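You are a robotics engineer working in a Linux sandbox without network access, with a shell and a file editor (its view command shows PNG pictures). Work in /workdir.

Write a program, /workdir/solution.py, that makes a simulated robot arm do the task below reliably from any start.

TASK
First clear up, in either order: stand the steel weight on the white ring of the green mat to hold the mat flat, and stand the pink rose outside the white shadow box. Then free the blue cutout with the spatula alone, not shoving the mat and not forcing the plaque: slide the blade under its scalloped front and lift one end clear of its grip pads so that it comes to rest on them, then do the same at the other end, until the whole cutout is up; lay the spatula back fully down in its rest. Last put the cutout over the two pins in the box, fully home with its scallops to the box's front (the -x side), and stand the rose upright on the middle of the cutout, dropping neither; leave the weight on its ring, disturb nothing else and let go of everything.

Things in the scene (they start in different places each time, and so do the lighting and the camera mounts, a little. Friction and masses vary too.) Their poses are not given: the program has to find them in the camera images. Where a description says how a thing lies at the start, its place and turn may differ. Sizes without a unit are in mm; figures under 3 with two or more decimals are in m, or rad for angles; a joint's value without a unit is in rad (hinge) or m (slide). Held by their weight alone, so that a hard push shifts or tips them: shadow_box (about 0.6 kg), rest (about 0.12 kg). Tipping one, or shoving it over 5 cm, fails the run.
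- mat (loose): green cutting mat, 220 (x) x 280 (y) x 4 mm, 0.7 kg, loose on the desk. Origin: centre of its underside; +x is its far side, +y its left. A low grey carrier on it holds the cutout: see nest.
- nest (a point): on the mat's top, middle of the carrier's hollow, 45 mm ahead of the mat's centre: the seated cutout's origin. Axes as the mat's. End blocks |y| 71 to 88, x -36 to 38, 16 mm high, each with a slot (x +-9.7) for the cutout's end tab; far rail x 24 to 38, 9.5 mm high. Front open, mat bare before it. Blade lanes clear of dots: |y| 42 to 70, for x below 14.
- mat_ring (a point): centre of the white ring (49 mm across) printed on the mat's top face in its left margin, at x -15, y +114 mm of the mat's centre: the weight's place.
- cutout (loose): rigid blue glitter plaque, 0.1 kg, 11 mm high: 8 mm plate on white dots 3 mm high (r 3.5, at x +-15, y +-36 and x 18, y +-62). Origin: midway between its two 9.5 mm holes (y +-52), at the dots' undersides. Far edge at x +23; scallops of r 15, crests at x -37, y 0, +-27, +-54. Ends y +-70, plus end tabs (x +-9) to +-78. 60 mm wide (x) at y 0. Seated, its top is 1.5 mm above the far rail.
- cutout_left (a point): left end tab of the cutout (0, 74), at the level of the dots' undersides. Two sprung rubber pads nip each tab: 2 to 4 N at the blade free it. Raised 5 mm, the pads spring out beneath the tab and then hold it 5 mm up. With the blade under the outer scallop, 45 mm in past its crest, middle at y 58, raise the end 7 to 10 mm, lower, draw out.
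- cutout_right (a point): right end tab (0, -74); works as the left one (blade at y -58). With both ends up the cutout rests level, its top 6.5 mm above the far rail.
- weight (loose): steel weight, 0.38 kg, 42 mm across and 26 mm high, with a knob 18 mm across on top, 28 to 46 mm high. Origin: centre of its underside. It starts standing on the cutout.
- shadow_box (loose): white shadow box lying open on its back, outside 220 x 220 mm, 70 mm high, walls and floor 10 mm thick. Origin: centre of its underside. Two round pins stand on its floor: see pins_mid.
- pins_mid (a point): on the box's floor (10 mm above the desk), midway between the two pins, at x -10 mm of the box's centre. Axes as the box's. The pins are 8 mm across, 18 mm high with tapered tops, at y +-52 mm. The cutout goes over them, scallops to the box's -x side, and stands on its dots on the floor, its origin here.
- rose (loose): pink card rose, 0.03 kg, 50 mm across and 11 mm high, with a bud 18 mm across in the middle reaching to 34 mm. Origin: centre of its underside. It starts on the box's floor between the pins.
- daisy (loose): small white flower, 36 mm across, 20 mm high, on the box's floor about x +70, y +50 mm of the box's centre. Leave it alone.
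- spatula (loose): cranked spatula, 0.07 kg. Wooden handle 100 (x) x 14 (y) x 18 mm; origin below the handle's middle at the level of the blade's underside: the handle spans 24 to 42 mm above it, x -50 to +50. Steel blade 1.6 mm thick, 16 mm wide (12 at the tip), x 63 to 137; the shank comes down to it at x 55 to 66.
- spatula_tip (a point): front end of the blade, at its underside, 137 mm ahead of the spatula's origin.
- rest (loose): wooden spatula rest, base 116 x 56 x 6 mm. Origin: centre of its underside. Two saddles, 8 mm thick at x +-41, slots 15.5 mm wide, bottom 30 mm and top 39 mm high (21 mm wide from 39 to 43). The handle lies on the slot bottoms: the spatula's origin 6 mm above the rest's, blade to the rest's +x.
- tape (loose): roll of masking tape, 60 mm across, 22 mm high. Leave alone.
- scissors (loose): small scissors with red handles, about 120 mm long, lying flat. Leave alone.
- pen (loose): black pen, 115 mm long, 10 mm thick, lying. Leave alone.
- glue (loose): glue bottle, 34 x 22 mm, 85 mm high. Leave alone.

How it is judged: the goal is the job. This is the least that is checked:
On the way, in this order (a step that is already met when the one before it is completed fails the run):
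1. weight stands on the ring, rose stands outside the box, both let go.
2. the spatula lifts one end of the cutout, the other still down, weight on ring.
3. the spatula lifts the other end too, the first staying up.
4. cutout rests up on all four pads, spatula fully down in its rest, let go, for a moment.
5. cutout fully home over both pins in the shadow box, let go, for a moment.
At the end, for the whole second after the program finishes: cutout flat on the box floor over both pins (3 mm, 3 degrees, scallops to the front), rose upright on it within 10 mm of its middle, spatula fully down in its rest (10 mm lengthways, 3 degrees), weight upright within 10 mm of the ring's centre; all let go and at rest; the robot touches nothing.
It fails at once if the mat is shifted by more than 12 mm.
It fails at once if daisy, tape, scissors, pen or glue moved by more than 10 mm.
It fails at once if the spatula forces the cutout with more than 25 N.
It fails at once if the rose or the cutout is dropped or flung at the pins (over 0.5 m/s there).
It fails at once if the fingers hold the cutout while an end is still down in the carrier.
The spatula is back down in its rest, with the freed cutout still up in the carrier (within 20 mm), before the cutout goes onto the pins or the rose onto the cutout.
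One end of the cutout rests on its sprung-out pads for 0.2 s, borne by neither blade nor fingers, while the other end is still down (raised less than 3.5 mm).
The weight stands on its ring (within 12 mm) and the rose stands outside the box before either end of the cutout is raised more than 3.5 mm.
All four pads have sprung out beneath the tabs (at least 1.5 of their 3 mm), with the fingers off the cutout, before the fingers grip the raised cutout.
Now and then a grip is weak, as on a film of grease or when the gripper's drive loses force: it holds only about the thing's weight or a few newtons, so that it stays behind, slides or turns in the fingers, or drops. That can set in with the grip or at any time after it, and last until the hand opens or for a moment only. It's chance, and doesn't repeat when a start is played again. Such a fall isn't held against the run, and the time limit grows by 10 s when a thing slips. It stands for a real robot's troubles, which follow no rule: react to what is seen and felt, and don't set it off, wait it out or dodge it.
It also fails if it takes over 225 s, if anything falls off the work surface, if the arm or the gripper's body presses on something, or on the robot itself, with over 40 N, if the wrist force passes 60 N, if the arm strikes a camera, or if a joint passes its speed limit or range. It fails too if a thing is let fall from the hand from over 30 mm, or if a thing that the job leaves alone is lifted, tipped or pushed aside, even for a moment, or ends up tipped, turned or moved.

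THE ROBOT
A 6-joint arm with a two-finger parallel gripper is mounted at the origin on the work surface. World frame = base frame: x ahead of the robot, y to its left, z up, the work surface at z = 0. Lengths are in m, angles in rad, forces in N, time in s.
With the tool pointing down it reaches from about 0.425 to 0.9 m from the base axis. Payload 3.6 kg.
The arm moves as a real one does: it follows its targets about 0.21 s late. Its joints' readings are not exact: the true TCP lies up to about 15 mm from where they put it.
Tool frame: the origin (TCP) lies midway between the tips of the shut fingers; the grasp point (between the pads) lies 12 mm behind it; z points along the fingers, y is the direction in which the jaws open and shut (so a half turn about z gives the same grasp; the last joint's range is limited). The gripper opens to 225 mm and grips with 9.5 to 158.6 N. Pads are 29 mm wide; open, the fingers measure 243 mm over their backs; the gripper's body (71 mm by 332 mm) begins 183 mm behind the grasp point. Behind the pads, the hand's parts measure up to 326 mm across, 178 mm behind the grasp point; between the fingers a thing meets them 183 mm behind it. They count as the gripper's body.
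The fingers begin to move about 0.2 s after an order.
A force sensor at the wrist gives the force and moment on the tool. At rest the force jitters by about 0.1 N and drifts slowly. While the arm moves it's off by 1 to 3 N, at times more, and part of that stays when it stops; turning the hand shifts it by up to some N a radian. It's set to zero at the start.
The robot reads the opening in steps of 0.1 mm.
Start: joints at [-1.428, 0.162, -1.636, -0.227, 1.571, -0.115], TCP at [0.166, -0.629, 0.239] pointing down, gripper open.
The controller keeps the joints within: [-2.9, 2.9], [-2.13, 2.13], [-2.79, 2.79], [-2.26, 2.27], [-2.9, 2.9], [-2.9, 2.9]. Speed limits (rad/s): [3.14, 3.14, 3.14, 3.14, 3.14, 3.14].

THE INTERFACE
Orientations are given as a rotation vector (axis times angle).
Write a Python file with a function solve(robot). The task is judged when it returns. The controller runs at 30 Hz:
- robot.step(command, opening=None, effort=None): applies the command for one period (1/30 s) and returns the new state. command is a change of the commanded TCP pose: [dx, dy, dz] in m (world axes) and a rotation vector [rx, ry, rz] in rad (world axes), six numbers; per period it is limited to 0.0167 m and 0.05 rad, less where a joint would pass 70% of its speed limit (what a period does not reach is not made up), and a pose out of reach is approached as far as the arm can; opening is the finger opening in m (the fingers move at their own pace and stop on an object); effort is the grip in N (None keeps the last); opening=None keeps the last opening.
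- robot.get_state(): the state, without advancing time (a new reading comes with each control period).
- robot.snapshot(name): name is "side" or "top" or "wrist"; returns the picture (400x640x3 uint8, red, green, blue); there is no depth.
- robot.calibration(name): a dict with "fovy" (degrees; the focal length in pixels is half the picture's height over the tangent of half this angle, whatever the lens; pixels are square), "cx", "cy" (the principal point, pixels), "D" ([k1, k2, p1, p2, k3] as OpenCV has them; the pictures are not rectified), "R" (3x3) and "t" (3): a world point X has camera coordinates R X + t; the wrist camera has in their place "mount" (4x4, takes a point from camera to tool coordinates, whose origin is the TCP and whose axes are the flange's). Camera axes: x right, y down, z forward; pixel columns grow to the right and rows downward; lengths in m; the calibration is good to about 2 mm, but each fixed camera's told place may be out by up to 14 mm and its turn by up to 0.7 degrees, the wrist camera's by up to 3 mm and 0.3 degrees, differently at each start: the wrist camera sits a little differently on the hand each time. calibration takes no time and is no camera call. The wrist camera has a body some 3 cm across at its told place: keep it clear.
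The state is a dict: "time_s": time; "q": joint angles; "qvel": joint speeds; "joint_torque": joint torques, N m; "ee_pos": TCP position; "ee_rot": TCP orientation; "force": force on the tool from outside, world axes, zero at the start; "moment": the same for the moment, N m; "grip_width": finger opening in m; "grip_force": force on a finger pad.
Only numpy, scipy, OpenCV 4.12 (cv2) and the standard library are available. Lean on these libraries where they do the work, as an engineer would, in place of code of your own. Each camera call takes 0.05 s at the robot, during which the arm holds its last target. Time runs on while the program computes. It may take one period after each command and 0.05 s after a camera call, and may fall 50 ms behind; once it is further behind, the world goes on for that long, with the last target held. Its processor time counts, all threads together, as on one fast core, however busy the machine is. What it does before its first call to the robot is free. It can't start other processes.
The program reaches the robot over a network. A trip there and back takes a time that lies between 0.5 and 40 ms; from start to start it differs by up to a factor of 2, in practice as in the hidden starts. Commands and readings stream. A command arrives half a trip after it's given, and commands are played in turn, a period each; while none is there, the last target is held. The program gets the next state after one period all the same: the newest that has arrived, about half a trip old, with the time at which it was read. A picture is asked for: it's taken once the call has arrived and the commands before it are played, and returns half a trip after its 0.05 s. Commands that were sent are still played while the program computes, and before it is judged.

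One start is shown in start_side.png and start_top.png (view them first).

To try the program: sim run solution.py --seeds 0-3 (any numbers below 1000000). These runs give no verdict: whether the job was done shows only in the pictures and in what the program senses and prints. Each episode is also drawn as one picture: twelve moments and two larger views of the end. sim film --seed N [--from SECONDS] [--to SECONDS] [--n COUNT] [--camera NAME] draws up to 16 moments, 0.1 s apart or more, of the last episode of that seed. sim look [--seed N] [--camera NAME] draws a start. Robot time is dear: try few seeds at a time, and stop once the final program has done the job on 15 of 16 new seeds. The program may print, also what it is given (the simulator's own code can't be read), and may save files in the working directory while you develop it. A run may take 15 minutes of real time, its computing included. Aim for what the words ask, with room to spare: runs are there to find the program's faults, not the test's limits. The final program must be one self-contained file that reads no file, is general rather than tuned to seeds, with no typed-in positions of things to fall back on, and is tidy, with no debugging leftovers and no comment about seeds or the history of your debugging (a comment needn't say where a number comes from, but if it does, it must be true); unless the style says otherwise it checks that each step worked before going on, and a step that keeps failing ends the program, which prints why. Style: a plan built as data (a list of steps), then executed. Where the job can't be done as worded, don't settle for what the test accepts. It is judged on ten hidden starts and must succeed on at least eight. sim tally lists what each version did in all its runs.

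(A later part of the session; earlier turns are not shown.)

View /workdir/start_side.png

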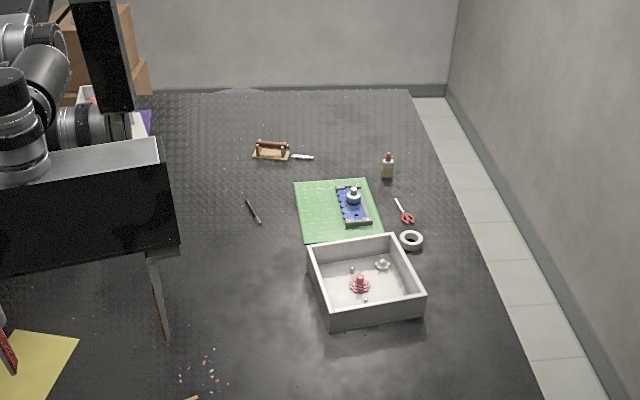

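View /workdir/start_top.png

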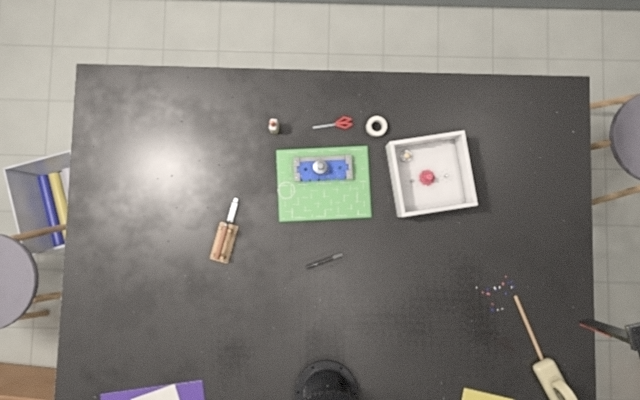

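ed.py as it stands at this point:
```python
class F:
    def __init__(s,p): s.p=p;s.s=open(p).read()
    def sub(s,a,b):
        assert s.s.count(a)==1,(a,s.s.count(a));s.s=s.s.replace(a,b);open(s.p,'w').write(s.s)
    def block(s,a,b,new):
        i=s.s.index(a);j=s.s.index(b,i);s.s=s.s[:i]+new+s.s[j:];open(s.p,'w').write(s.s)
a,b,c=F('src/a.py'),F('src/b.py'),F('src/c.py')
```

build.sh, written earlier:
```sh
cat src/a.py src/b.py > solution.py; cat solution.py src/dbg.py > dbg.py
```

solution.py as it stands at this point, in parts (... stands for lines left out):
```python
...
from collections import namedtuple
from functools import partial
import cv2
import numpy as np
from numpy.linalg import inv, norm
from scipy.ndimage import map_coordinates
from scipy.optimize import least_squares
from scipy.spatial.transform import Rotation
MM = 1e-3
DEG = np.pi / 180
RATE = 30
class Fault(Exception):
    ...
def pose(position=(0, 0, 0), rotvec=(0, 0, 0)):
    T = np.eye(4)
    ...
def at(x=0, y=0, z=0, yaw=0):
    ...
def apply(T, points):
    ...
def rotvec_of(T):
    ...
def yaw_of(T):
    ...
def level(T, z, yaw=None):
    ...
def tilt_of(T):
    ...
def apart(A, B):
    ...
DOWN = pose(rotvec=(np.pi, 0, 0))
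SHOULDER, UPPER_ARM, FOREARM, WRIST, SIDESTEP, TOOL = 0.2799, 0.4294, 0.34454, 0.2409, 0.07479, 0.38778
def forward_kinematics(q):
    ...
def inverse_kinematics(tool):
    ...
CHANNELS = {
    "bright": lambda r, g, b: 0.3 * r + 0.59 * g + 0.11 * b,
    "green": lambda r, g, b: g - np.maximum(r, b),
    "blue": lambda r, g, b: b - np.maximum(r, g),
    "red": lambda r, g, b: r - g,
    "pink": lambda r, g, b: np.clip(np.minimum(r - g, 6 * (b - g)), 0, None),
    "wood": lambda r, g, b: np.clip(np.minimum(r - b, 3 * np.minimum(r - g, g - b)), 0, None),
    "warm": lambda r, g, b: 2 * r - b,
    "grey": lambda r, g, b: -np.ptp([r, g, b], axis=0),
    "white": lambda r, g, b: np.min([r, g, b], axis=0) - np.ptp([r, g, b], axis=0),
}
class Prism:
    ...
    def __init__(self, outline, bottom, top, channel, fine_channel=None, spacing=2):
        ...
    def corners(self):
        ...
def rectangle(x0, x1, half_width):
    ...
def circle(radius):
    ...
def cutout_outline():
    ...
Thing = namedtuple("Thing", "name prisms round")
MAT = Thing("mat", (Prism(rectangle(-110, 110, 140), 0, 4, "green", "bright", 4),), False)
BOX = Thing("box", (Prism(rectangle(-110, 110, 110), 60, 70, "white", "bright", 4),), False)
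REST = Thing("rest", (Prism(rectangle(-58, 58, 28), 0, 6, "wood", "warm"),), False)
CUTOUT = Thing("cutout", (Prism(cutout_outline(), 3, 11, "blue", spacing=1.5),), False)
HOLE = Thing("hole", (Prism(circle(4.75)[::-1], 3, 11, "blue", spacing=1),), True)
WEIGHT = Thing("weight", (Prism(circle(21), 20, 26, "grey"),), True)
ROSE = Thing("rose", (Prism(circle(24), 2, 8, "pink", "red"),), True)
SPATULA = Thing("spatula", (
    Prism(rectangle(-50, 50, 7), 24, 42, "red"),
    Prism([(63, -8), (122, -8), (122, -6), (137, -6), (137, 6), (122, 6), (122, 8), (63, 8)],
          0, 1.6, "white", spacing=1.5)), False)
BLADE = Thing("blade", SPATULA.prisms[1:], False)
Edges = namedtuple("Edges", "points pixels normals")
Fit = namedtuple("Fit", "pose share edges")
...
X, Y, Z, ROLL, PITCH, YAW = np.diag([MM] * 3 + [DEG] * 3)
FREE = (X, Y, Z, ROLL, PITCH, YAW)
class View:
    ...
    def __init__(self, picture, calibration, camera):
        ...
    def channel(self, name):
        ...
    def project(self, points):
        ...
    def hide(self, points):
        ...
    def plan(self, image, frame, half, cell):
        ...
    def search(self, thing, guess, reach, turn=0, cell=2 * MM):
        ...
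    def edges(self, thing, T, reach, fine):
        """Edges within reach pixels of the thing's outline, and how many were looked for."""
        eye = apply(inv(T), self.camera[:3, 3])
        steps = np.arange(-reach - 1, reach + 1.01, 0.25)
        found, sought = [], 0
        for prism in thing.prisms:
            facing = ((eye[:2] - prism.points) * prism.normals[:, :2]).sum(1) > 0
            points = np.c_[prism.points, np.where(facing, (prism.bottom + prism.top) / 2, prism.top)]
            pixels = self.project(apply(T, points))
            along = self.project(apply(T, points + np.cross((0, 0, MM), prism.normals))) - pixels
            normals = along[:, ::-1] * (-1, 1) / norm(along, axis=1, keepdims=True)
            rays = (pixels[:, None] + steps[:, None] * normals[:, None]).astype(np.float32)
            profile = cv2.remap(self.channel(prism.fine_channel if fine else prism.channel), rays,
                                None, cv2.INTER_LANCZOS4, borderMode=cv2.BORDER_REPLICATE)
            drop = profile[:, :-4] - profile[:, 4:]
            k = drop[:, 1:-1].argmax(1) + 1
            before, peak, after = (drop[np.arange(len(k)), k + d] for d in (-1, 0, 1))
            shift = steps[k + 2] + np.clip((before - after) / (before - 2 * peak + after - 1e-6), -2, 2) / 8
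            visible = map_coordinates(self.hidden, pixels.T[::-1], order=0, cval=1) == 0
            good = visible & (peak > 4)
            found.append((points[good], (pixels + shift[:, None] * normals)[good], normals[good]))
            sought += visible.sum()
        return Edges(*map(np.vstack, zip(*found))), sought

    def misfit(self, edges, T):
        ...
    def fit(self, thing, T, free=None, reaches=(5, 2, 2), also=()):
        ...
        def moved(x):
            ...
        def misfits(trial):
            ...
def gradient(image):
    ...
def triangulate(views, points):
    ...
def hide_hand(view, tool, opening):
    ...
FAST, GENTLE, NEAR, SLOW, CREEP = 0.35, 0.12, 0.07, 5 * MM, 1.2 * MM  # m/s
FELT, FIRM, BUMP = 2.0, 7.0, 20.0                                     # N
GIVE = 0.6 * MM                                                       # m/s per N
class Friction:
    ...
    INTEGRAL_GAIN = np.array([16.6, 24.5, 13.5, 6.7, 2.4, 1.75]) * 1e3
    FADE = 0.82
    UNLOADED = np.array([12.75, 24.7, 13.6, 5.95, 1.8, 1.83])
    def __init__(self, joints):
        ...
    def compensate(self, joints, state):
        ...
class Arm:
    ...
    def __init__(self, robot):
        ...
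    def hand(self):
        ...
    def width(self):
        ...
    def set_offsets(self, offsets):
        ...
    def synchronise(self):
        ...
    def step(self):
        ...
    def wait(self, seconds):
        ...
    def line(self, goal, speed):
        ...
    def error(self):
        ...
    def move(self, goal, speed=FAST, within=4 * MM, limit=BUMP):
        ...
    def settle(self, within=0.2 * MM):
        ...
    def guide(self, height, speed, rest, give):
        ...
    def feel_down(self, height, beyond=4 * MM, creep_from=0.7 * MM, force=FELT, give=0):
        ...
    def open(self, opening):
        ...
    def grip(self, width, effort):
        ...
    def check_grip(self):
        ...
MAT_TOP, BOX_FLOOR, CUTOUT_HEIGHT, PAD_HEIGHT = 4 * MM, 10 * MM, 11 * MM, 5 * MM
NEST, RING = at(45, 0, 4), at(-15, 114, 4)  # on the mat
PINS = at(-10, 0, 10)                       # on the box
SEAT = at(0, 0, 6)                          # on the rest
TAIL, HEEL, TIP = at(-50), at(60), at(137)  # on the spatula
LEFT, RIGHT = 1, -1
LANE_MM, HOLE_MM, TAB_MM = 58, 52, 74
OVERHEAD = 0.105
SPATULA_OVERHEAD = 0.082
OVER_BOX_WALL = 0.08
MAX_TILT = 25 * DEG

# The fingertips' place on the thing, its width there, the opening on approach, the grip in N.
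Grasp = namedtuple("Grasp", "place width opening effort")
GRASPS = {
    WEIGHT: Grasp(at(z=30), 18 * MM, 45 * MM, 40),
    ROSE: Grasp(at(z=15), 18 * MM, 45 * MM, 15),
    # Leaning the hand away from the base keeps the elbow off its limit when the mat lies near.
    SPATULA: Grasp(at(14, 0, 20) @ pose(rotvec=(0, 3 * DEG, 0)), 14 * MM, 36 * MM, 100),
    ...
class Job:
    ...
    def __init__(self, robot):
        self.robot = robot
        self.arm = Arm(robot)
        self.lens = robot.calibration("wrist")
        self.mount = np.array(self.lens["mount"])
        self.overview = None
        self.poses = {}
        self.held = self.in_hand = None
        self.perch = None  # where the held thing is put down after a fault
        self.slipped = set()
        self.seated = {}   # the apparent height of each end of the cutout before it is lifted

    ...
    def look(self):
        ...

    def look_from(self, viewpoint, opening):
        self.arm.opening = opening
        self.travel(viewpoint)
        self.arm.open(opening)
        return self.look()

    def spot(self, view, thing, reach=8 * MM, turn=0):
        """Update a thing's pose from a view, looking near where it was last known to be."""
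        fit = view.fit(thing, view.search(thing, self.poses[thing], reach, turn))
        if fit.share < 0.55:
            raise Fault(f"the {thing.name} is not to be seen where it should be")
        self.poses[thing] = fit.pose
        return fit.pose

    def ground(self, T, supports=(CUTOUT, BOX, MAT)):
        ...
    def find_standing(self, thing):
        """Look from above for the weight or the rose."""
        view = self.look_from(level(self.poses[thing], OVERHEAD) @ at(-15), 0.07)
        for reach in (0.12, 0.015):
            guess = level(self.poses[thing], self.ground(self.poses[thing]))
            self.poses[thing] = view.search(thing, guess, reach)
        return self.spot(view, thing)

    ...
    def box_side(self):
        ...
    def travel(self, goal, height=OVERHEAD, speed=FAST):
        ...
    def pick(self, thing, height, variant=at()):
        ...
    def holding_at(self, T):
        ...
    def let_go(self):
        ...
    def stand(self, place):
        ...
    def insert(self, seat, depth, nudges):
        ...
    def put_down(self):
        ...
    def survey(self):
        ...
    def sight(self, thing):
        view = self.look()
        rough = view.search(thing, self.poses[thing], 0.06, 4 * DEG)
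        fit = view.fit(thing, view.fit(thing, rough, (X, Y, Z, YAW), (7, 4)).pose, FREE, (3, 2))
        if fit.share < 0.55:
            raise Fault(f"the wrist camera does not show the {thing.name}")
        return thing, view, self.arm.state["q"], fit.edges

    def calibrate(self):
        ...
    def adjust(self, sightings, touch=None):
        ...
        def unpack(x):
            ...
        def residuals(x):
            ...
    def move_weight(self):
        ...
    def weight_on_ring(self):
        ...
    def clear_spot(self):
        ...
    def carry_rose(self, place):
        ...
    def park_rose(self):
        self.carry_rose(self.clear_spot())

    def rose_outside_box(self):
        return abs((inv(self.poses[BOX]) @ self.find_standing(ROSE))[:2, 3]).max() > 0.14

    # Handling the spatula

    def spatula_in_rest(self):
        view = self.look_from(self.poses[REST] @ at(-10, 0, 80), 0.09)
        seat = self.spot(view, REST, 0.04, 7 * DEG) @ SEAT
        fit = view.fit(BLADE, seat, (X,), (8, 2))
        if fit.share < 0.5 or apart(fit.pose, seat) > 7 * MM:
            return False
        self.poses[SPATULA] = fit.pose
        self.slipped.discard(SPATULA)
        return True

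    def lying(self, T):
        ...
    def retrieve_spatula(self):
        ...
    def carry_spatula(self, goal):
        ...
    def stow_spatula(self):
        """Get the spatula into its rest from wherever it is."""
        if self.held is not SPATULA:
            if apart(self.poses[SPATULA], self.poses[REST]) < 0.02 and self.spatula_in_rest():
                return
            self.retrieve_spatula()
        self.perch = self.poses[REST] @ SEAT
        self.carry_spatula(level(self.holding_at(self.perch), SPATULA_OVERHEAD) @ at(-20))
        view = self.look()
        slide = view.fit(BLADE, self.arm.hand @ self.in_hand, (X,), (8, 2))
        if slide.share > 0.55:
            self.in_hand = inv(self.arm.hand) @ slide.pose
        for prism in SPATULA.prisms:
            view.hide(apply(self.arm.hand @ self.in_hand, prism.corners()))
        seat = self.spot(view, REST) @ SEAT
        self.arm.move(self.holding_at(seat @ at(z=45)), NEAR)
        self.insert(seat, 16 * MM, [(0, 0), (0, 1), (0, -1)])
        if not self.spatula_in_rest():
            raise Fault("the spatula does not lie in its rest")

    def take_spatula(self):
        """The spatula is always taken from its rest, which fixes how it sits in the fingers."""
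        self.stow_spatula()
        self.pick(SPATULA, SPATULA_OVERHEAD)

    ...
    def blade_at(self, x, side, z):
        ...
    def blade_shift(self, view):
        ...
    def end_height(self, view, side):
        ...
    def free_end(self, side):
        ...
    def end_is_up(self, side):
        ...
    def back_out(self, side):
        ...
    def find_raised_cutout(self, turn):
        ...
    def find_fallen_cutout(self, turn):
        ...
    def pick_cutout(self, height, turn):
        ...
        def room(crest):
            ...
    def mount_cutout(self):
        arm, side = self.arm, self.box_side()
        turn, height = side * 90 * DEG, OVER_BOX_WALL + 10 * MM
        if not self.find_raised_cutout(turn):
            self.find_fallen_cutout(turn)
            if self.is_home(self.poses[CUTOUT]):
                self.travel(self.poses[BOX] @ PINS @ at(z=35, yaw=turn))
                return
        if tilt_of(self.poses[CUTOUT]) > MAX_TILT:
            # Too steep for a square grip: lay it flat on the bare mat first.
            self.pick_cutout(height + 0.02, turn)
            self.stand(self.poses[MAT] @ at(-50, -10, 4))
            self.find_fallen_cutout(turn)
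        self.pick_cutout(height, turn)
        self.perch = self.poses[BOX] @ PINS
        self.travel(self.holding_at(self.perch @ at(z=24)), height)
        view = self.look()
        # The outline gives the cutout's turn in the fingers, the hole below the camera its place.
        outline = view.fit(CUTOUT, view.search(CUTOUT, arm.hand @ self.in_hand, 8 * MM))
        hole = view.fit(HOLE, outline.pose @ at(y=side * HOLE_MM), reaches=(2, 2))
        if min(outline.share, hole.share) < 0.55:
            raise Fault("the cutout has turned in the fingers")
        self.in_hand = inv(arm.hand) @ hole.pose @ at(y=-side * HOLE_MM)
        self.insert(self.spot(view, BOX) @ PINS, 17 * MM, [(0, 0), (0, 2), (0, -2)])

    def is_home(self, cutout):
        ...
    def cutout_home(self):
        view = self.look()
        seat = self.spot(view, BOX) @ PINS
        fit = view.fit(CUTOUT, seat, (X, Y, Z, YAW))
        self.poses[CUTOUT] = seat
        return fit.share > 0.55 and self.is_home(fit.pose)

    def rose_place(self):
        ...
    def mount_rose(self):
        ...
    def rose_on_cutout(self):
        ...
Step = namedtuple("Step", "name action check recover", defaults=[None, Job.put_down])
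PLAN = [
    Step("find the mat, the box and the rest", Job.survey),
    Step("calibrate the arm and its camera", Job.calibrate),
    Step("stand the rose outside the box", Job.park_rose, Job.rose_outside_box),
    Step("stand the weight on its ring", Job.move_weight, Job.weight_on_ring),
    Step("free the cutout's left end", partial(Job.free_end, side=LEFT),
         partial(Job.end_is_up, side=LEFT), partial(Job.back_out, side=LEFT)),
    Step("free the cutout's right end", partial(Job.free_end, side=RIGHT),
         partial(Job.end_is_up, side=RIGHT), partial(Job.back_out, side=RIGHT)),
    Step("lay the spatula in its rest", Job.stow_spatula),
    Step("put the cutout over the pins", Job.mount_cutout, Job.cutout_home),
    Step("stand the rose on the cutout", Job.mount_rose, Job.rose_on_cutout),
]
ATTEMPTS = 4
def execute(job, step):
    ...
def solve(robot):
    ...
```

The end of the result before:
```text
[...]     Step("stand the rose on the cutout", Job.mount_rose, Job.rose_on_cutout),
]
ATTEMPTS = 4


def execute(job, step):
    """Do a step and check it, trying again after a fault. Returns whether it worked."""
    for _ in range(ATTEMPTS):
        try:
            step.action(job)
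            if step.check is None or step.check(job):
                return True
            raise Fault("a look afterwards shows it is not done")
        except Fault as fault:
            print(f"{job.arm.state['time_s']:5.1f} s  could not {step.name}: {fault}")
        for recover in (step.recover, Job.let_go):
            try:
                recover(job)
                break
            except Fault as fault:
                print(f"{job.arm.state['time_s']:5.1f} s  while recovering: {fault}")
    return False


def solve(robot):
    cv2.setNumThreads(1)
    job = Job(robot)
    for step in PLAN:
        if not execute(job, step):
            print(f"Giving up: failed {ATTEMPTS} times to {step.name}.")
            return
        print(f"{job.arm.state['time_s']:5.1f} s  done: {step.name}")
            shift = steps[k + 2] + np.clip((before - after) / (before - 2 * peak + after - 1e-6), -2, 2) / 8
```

```bash
cd /workdir; python3 - <<'E'
from ed import *
a.sub("            shift = steps[k + 2] + np.clip((before - after) / (before - 2 * peak + after - 1e-6), -2, 2) / 8\n","            vertex = (before - after) / (2 * (before - 2 * peak + after) - 1e-6)\n            shift = steps[k + 2] + 0.25 * np.clip(vertex, -1, 1)\n")
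c.sub("def spot(self, view, thing, reach=8 * MM, turn=0):","def spot(self, view, thing, reach=8 * MM, turn=0, share=SEEN):")
c.sub("""        if fit.share < 0.55:
            raise Fault(f"the {thing.name} is not to be seen where""","""        if fit.share < share:
            raise Fault(f"the {thing.name} is not to be seen where""")
c.s=c.s.replace("share < 0.55","share < SEEN").replace("share > 0.55","share > SEEN").replace("share) < 0.55","share) < SEEN")
c.sub("MAX_TILT = 25 * DEG\n","MAX_TILT = 25 * DEG\nSEEN = 0.55  # the share of its outline at which a thing counts as seen\n")
c.sub("        return self.spot(view, thing)\n","        # The weight's steel mirrors what is around it, which hides part of its outline.\n        return self.spot(view, thing, share=0.4 if thing is WEIGHT else SEEN)\n")
c.sub("        self.slipped = set()\n        self.seated = {}   #","        self.slipped = set()  # things that may not lie as expected, to be approached by feel\n        self.seated = {}  #")
c.sub("""    def spatula_in_rest(self):
""","""    def spatula_in_rest(self):
        if apart(self.poses[SPATULA], self.poses[REST]) > 0.02:
            return False
""")
c.sub("""            if apart(self.poses[SPATULA], self.poses[REST]) < 0.02 and self.spatula_in_rest():
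                return
            self.retrieve_spatula()
""","""            if self.spatula_in_rest():
                self.pick(SPATULA, SPATULA_OVERHEAD)
            else:
                self.retrieve_spatula()
""")
c.sub('"""Get the spatula into its rest from wherever it is."""','"""Bring the spatula, from wherever it is, fully down into its rest by feel."""')
c.sub("""        self.stow_spatula()
        self.pick(""","""        if not self.spatula_in_rest():
            self.stow_spatula()
        self.pick(""")
E
sh build.sh; cat > fin.sh <<'E'
sim run solution.py --seeds $1 > out.txt; cat out.txt >> final.txt; grep -v "done: \(find\|cal\|stand the rose out\|stand the w\|free\|lay\|put\)\|printed:" out.txt
python3 -c "
import cv2,re,numpy as np
I=[cv2.imread(f)[675:] for f in re.findall(r'picture: (\S+)',open('out.txt').read())]
cv2.imwrite('m.png',np.vstack([i[50:390] for i in I]))"
E
sh fin.sh 100-103
```

View /workdir/m.png

```text
seed 100: ran (145.6 s, 1.13 s of it while the program computed)
  peaks (forces smoothed over 0.04 s; joint_speed as a share of its limit): {'wrist_N': 8.08, 'joint_speed': 0.6}
    144.3 s  done: stand the rose on the cutout
seed 101: ran (155.22 s, 0.72 s of it while the program computed)
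  peaks (forces smoothed over 0.04 s; joint_speed as a share of its limit): {'wrist_N': 8.27, 'joint_speed': 0.56}
    114.1 s  could not put the cutout over the pins: the grip has lost its force
    153.9 s  done: stand the rose on the cutout
seed 102: ran (145.63 s, 0.68 s of it while the program computed)
  peaks (forces smoothed over 0.04 s; joint_speed as a share of its limit): {'wrist_N': 13.59, 'joint_speed': 0.58}
    144.3 s  done: stand the rose on the cutout
seed 103: ran (144.82 s, 0.89 s of it while the program computed)
  peaks (forces smoothed over 0.04 s; joint_speed as a share of its limit): {'wrist_N': 15.27, 'joint_speed': 0.45}
    143.5 s  done: stand the rose on the cutout
seed 100 drawn, picture: /workdir/pics/film_28_100.png
seed 101 drawn, picture: /workdir/pics/film_28_101.png
seed 102 drawn, picture: /workdir/pics/film_28_102.png
seed 103 drawn, picture: /workdir/pics/film_28_103.png
4 run
```

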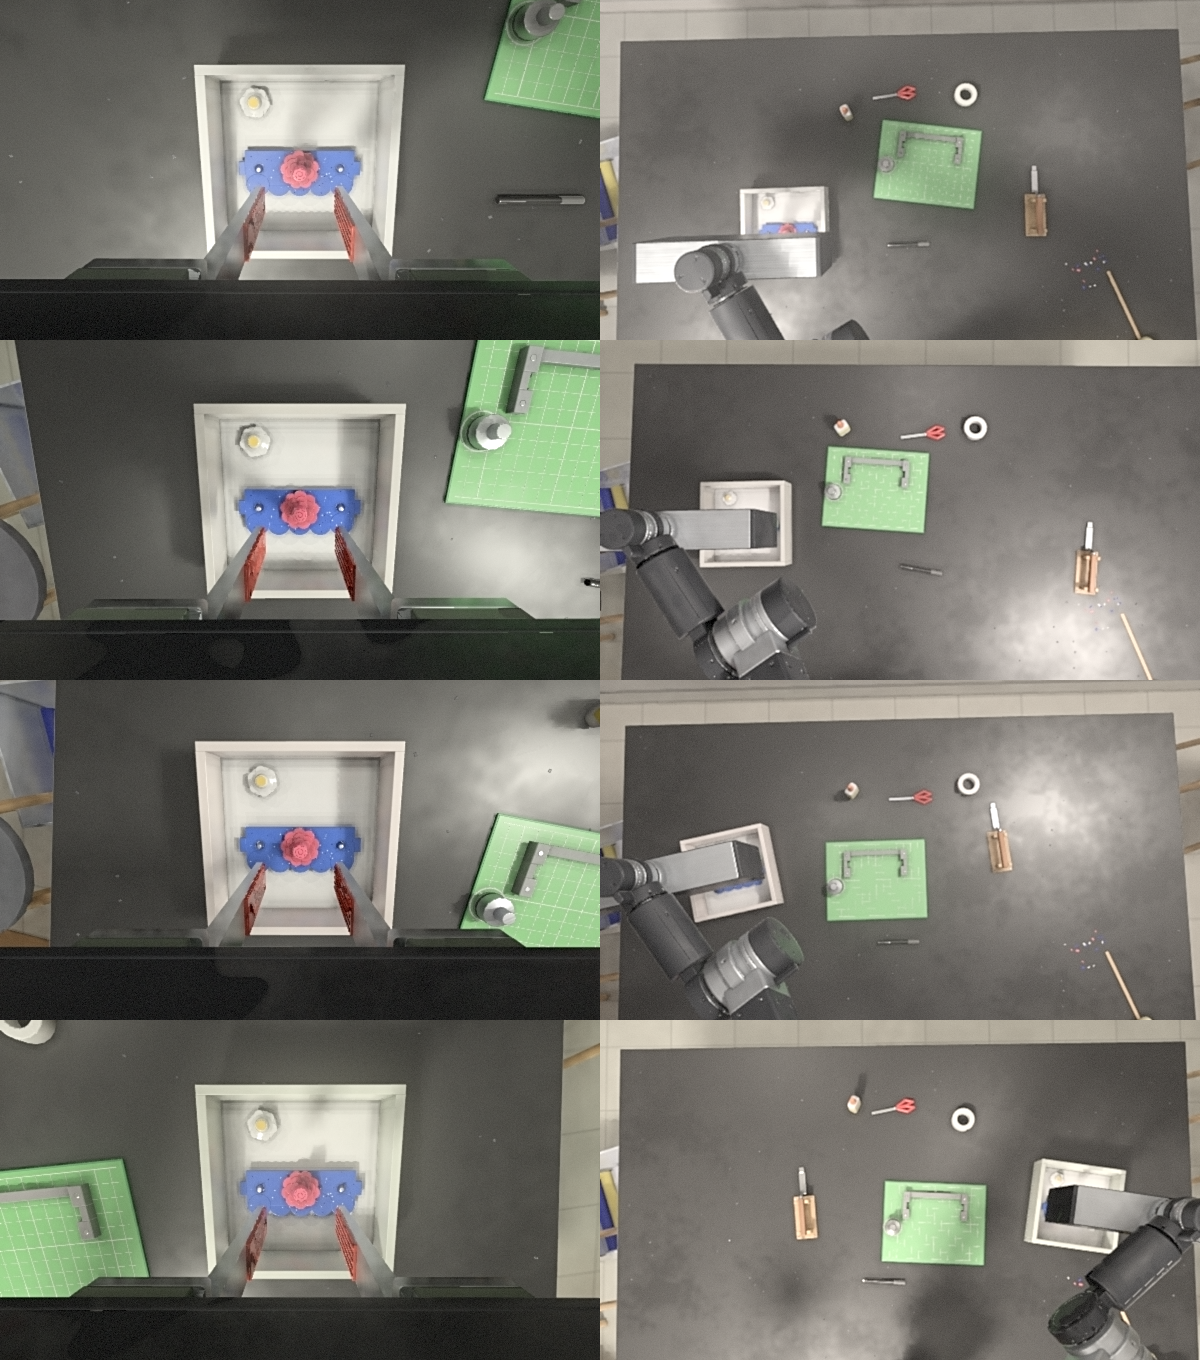

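```bash
cd /workdir; sh fin.sh 104-109; sim tally | tail -3
```

View /workdir/m.png

```text
seed 104: ran (151.16 s, 0.78 s of it while the program computed)
  peaks (forces smoothed over 0.04 s; joint_speed as a share of its limit): {'wrist_N': 9.98, 'joint_speed': 0.4}
    110.9 s  could not put the cutout over the pins: the grip has lost its force
    149.8 s  done: stand the rose on the cutout
seed 105: ran (147.15 s, 1.03 s of it while the program computed)
  peaks (forces smoothed over 0.04 s; joint_speed as a share of its limit): {'wrist_N': 10.46, 'joint_speed': 0.48}
    145.8 s  done: stand the rose on the cutout
seed 106: ran (153.98 s, 0.69 s of it while the program computed)
  peaks (forces smoothed over 0.04 s; joint_speed as a share of its limit): {'wrist_N': 11.08, 'joint_speed': 0.4}
    113.8 s  could not put the cutout over the pins: the grip has lost its force
    152.7 s  done: stand the rose on the cutout
seed 107: ran (145.57 s, 0.77 s of it while the program computed)
  peaks (forces smoothed over 0.04 s; joint_speed as a share of its limit): {'wrist_N': 12.4, 'joint_speed': 0.58}
    144.2 s  done: stand the rose on the cutout
seed 108: ran (140.58 s, 0.8 s of it while the program computed)
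  peaks (forces smoothed over 0.04 s; joint_speed as a share of its limit): {'wrist_N': 9.19, 'joint_speed': 0.4}
    139.3 s  done: stand the rose on the cutout
seed 109: ran (142.28 s, 0.63 s of it while the program computed)
  peaks (forces smoothed over 0.04 s; joint_speed as a share of its limit): {'wrist_N': 7.75, 'joint_speed': 0.4}
    141.0 s  done: stand the rose on the cutout
seed 104 drawn, picture: /workdir/pics/film_34_104.png
seed 105 drawn, picture: /workdir/pics/film_34_105.png
seed 106 drawn, picture: /workdir/pics/film_34_106.png
seed 107 drawn, picture: /workdir/pics/film_34_107.png
seed 108 drawn, picture: /workdir/pics/film_34_108.png
seed 109 drawn, picture: /workdir/pics/film_34_109.png
6 run
version 16, dbgi.py: 1 runs, on seeds 10; peak wrist force 37 N, highest fall 28 mm, largest shift of a thing to be left alone 0 mm
version 17, dbgi.py: 1 runs, on seeds 10; peak wrist force 8 N, highest fall 29 mm, largest shift of a thing to be left alone 0 mm
version 18, solution.py as it stands: 10 runs, on seeds 100-109; peak wrist force 15 N, highest fall 0 mm, largest shift of a thing to be left alone 1 mm
```

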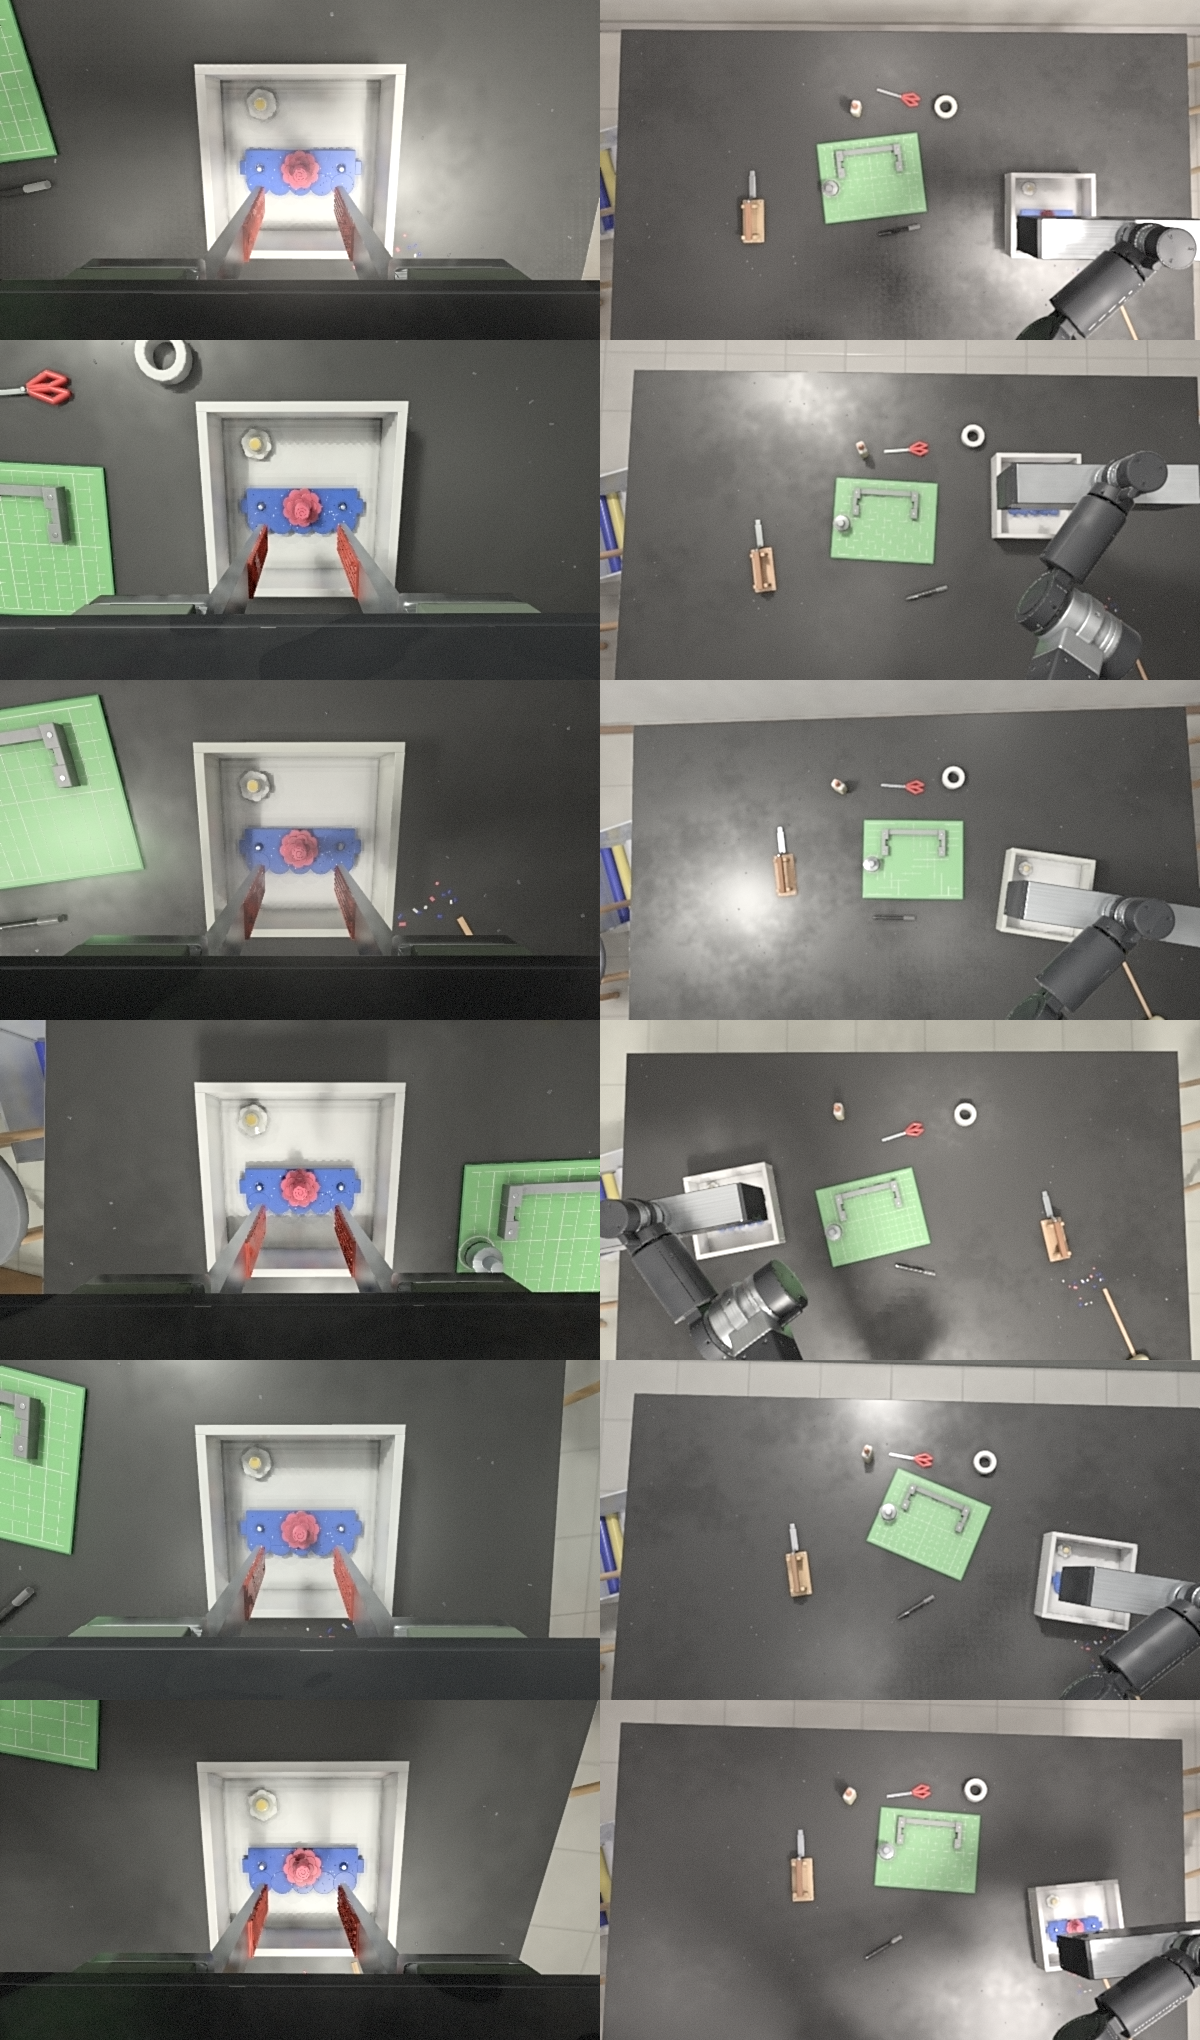

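```bash
cd /workdir; sh fin.sh 110-115; sim tally; grep -n -i "seed\|pickle\|debug" solution.py; wc -l solution.py
```

View /workdir/m.png

```text
seed 110: ran (148.95 s, 0.93 s of it while the program computed)
  peaks (forces smoothed over 0.04 s; joint_speed as a share of its limit): {'wrist_N': 8.58, 'joint_speed': 0.56}
    147.6 s  done: stand the rose on the cutout
seed 111: ran (143.17 s, 0.69 s of it while the program computed)
  peaks (forces smoothed over 0.04 s; joint_speed as a share of its limit): {'wrist_N': 14.66, 'joint_speed': 0.48}
    141.9 s  done: stand the rose on the cutout
seed 112: ran (148.12 s, 0.87 s of it while the program computed)
  peaks (forces smoothed over 0.04 s; joint_speed as a share of its limit): {'wrist_N': 9.13, 'joint_speed': 0.4}
    146.8 s  done: stand the rose on the cutout
seed 113: ran (145.79 s, 0.92 s of it while the program computed)
  peaks (forces smoothed over 0.04 s; joint_speed as a share of its limit): {'wrist_N': 13.97, 'joint_speed': 0.48}
     56.2 s  could not free the cutout's left end: the grip has lost its force
    144.5 s  done: stand the rose on the cutout
seed 114: ran (143.94 s, 0.82 s of it while the program computed)
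  peaks (forces smoothed over 0.04 s; joint_speed as a share of its limit): {'wrist_N': 15.62, 'joint_speed': 0.4}
    142.6 s  done: stand the rose on the cutout
seed 115: ran (155.53 s, 1.15 s of it while the program computed)
  peaks (forces smoothed over 0.04 s; joint_speed as a share of its limit): {'wrist_N': 12.23, 'joint_speed': 0.52}
     54.2 s  could not free the cutout's left end: the grip has lost its force
    134.0 s  could not stand the rose on the cutout: the grip has lost its force
    154.2 s  done: stand the rose on the cutout
seed 110 drawn, picture: /workdir/pics/film_40_110.png
seed 111 drawn, picture: /workdir/pics/film_40_111.png
seed 112 drawn, picture: /workdir/pics/film_40_112.png
seed 113 drawn, picture: /workdir/pics/film_40_113.png
seed 114 drawn, picture: /workdir/pics/film_40_114.png
seed 115 drawn, picture: /workdir/pics/film_40_115.png
6 run
versions 1-6: 8 runs
version 7, dbg.py: 1 runs, on seeds 1; peak wrist force 8 N, highest fall 6 mm, largest shift of a thing to be left alone 2 mm
version 8, dbg.py: 1 runs, on seeds 2; peak wrist force 8 N, highest fall 3 mm, largest shift of a thing to be left alone 0 mm
version 9, dbg.py: 3 runs, on seeds 2-4; peak wrist force 63 N, highest fall 0 mm, largest shift of a thing to be left alone 0 mm
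version 10, dbg.py: 4 runs, on seeds 5-8; peak wrist force 14 N, highest fall 0 mm, largest shift of a thing to be left alone 0 mm
version 11, dbgi.py: 1 runs, on seeds 6; peak wrist force 12 N, highest fall 14 mm, largest shift of a thing to be left alone 0 mm
version 12, dbgi.py: 1 runs, on seeds 9; peak wrist force 14 N, highest fall 27 mm, largest shift of a thing to be left alone 0 mm
version 13, dbgi.py: 1 runs, on seeds 6; peak wrist force 12 N, highest fall 22 mm, largest shift of a thing to be left alone 1 mm
version 14, dbgi.py: 1 runs, on seeds 9; peak wrist force 12 N, highest fall 56 mm, largest shift of a thing to be left alone 0 mm
version 15, dbgi.py: 1 runs, on seeds 9; peak wrist force 12 N, highest fall 46 mm, largest shift of a thing to be left alone 0 mm
version 16, dbgi.py: 1 runs, on seeds 10; peak wrist force 37 N, highest fall 28 mm, largest shift of a thing to be left alone 0 mm
version 17, dbgi.py: 1 runs, on seeds 10; peak wrist force 8 N, highest fall 29 mm, largest shift of a thing to be left alone 0 mm
version 18, solution.py as it stands: 16 runs, on seeds 100-115; peak wrist force 16 N, highest fall 0 mm, largest shift of a thing to be left alone 1 mm
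1073 solution.py
```

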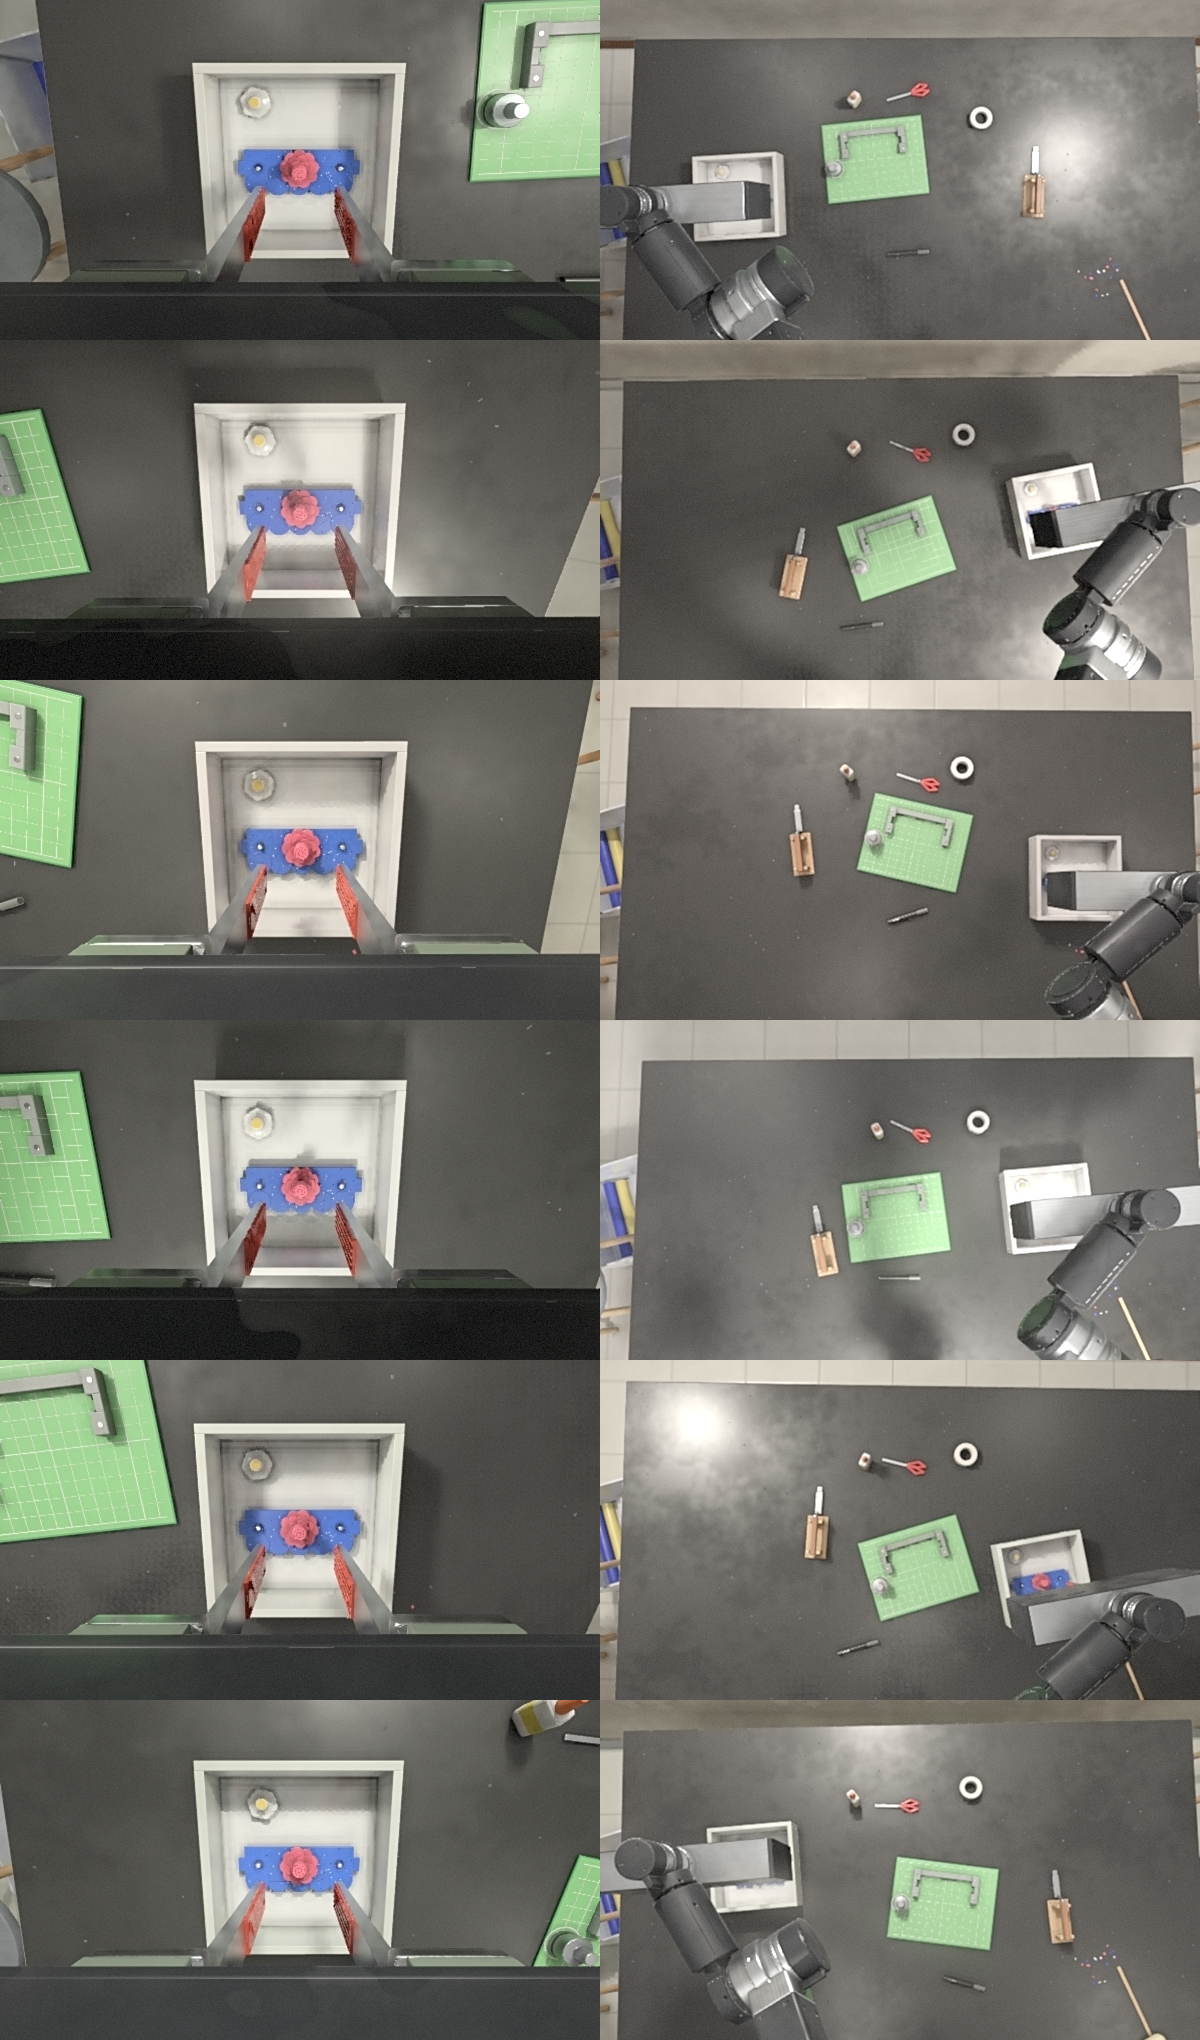

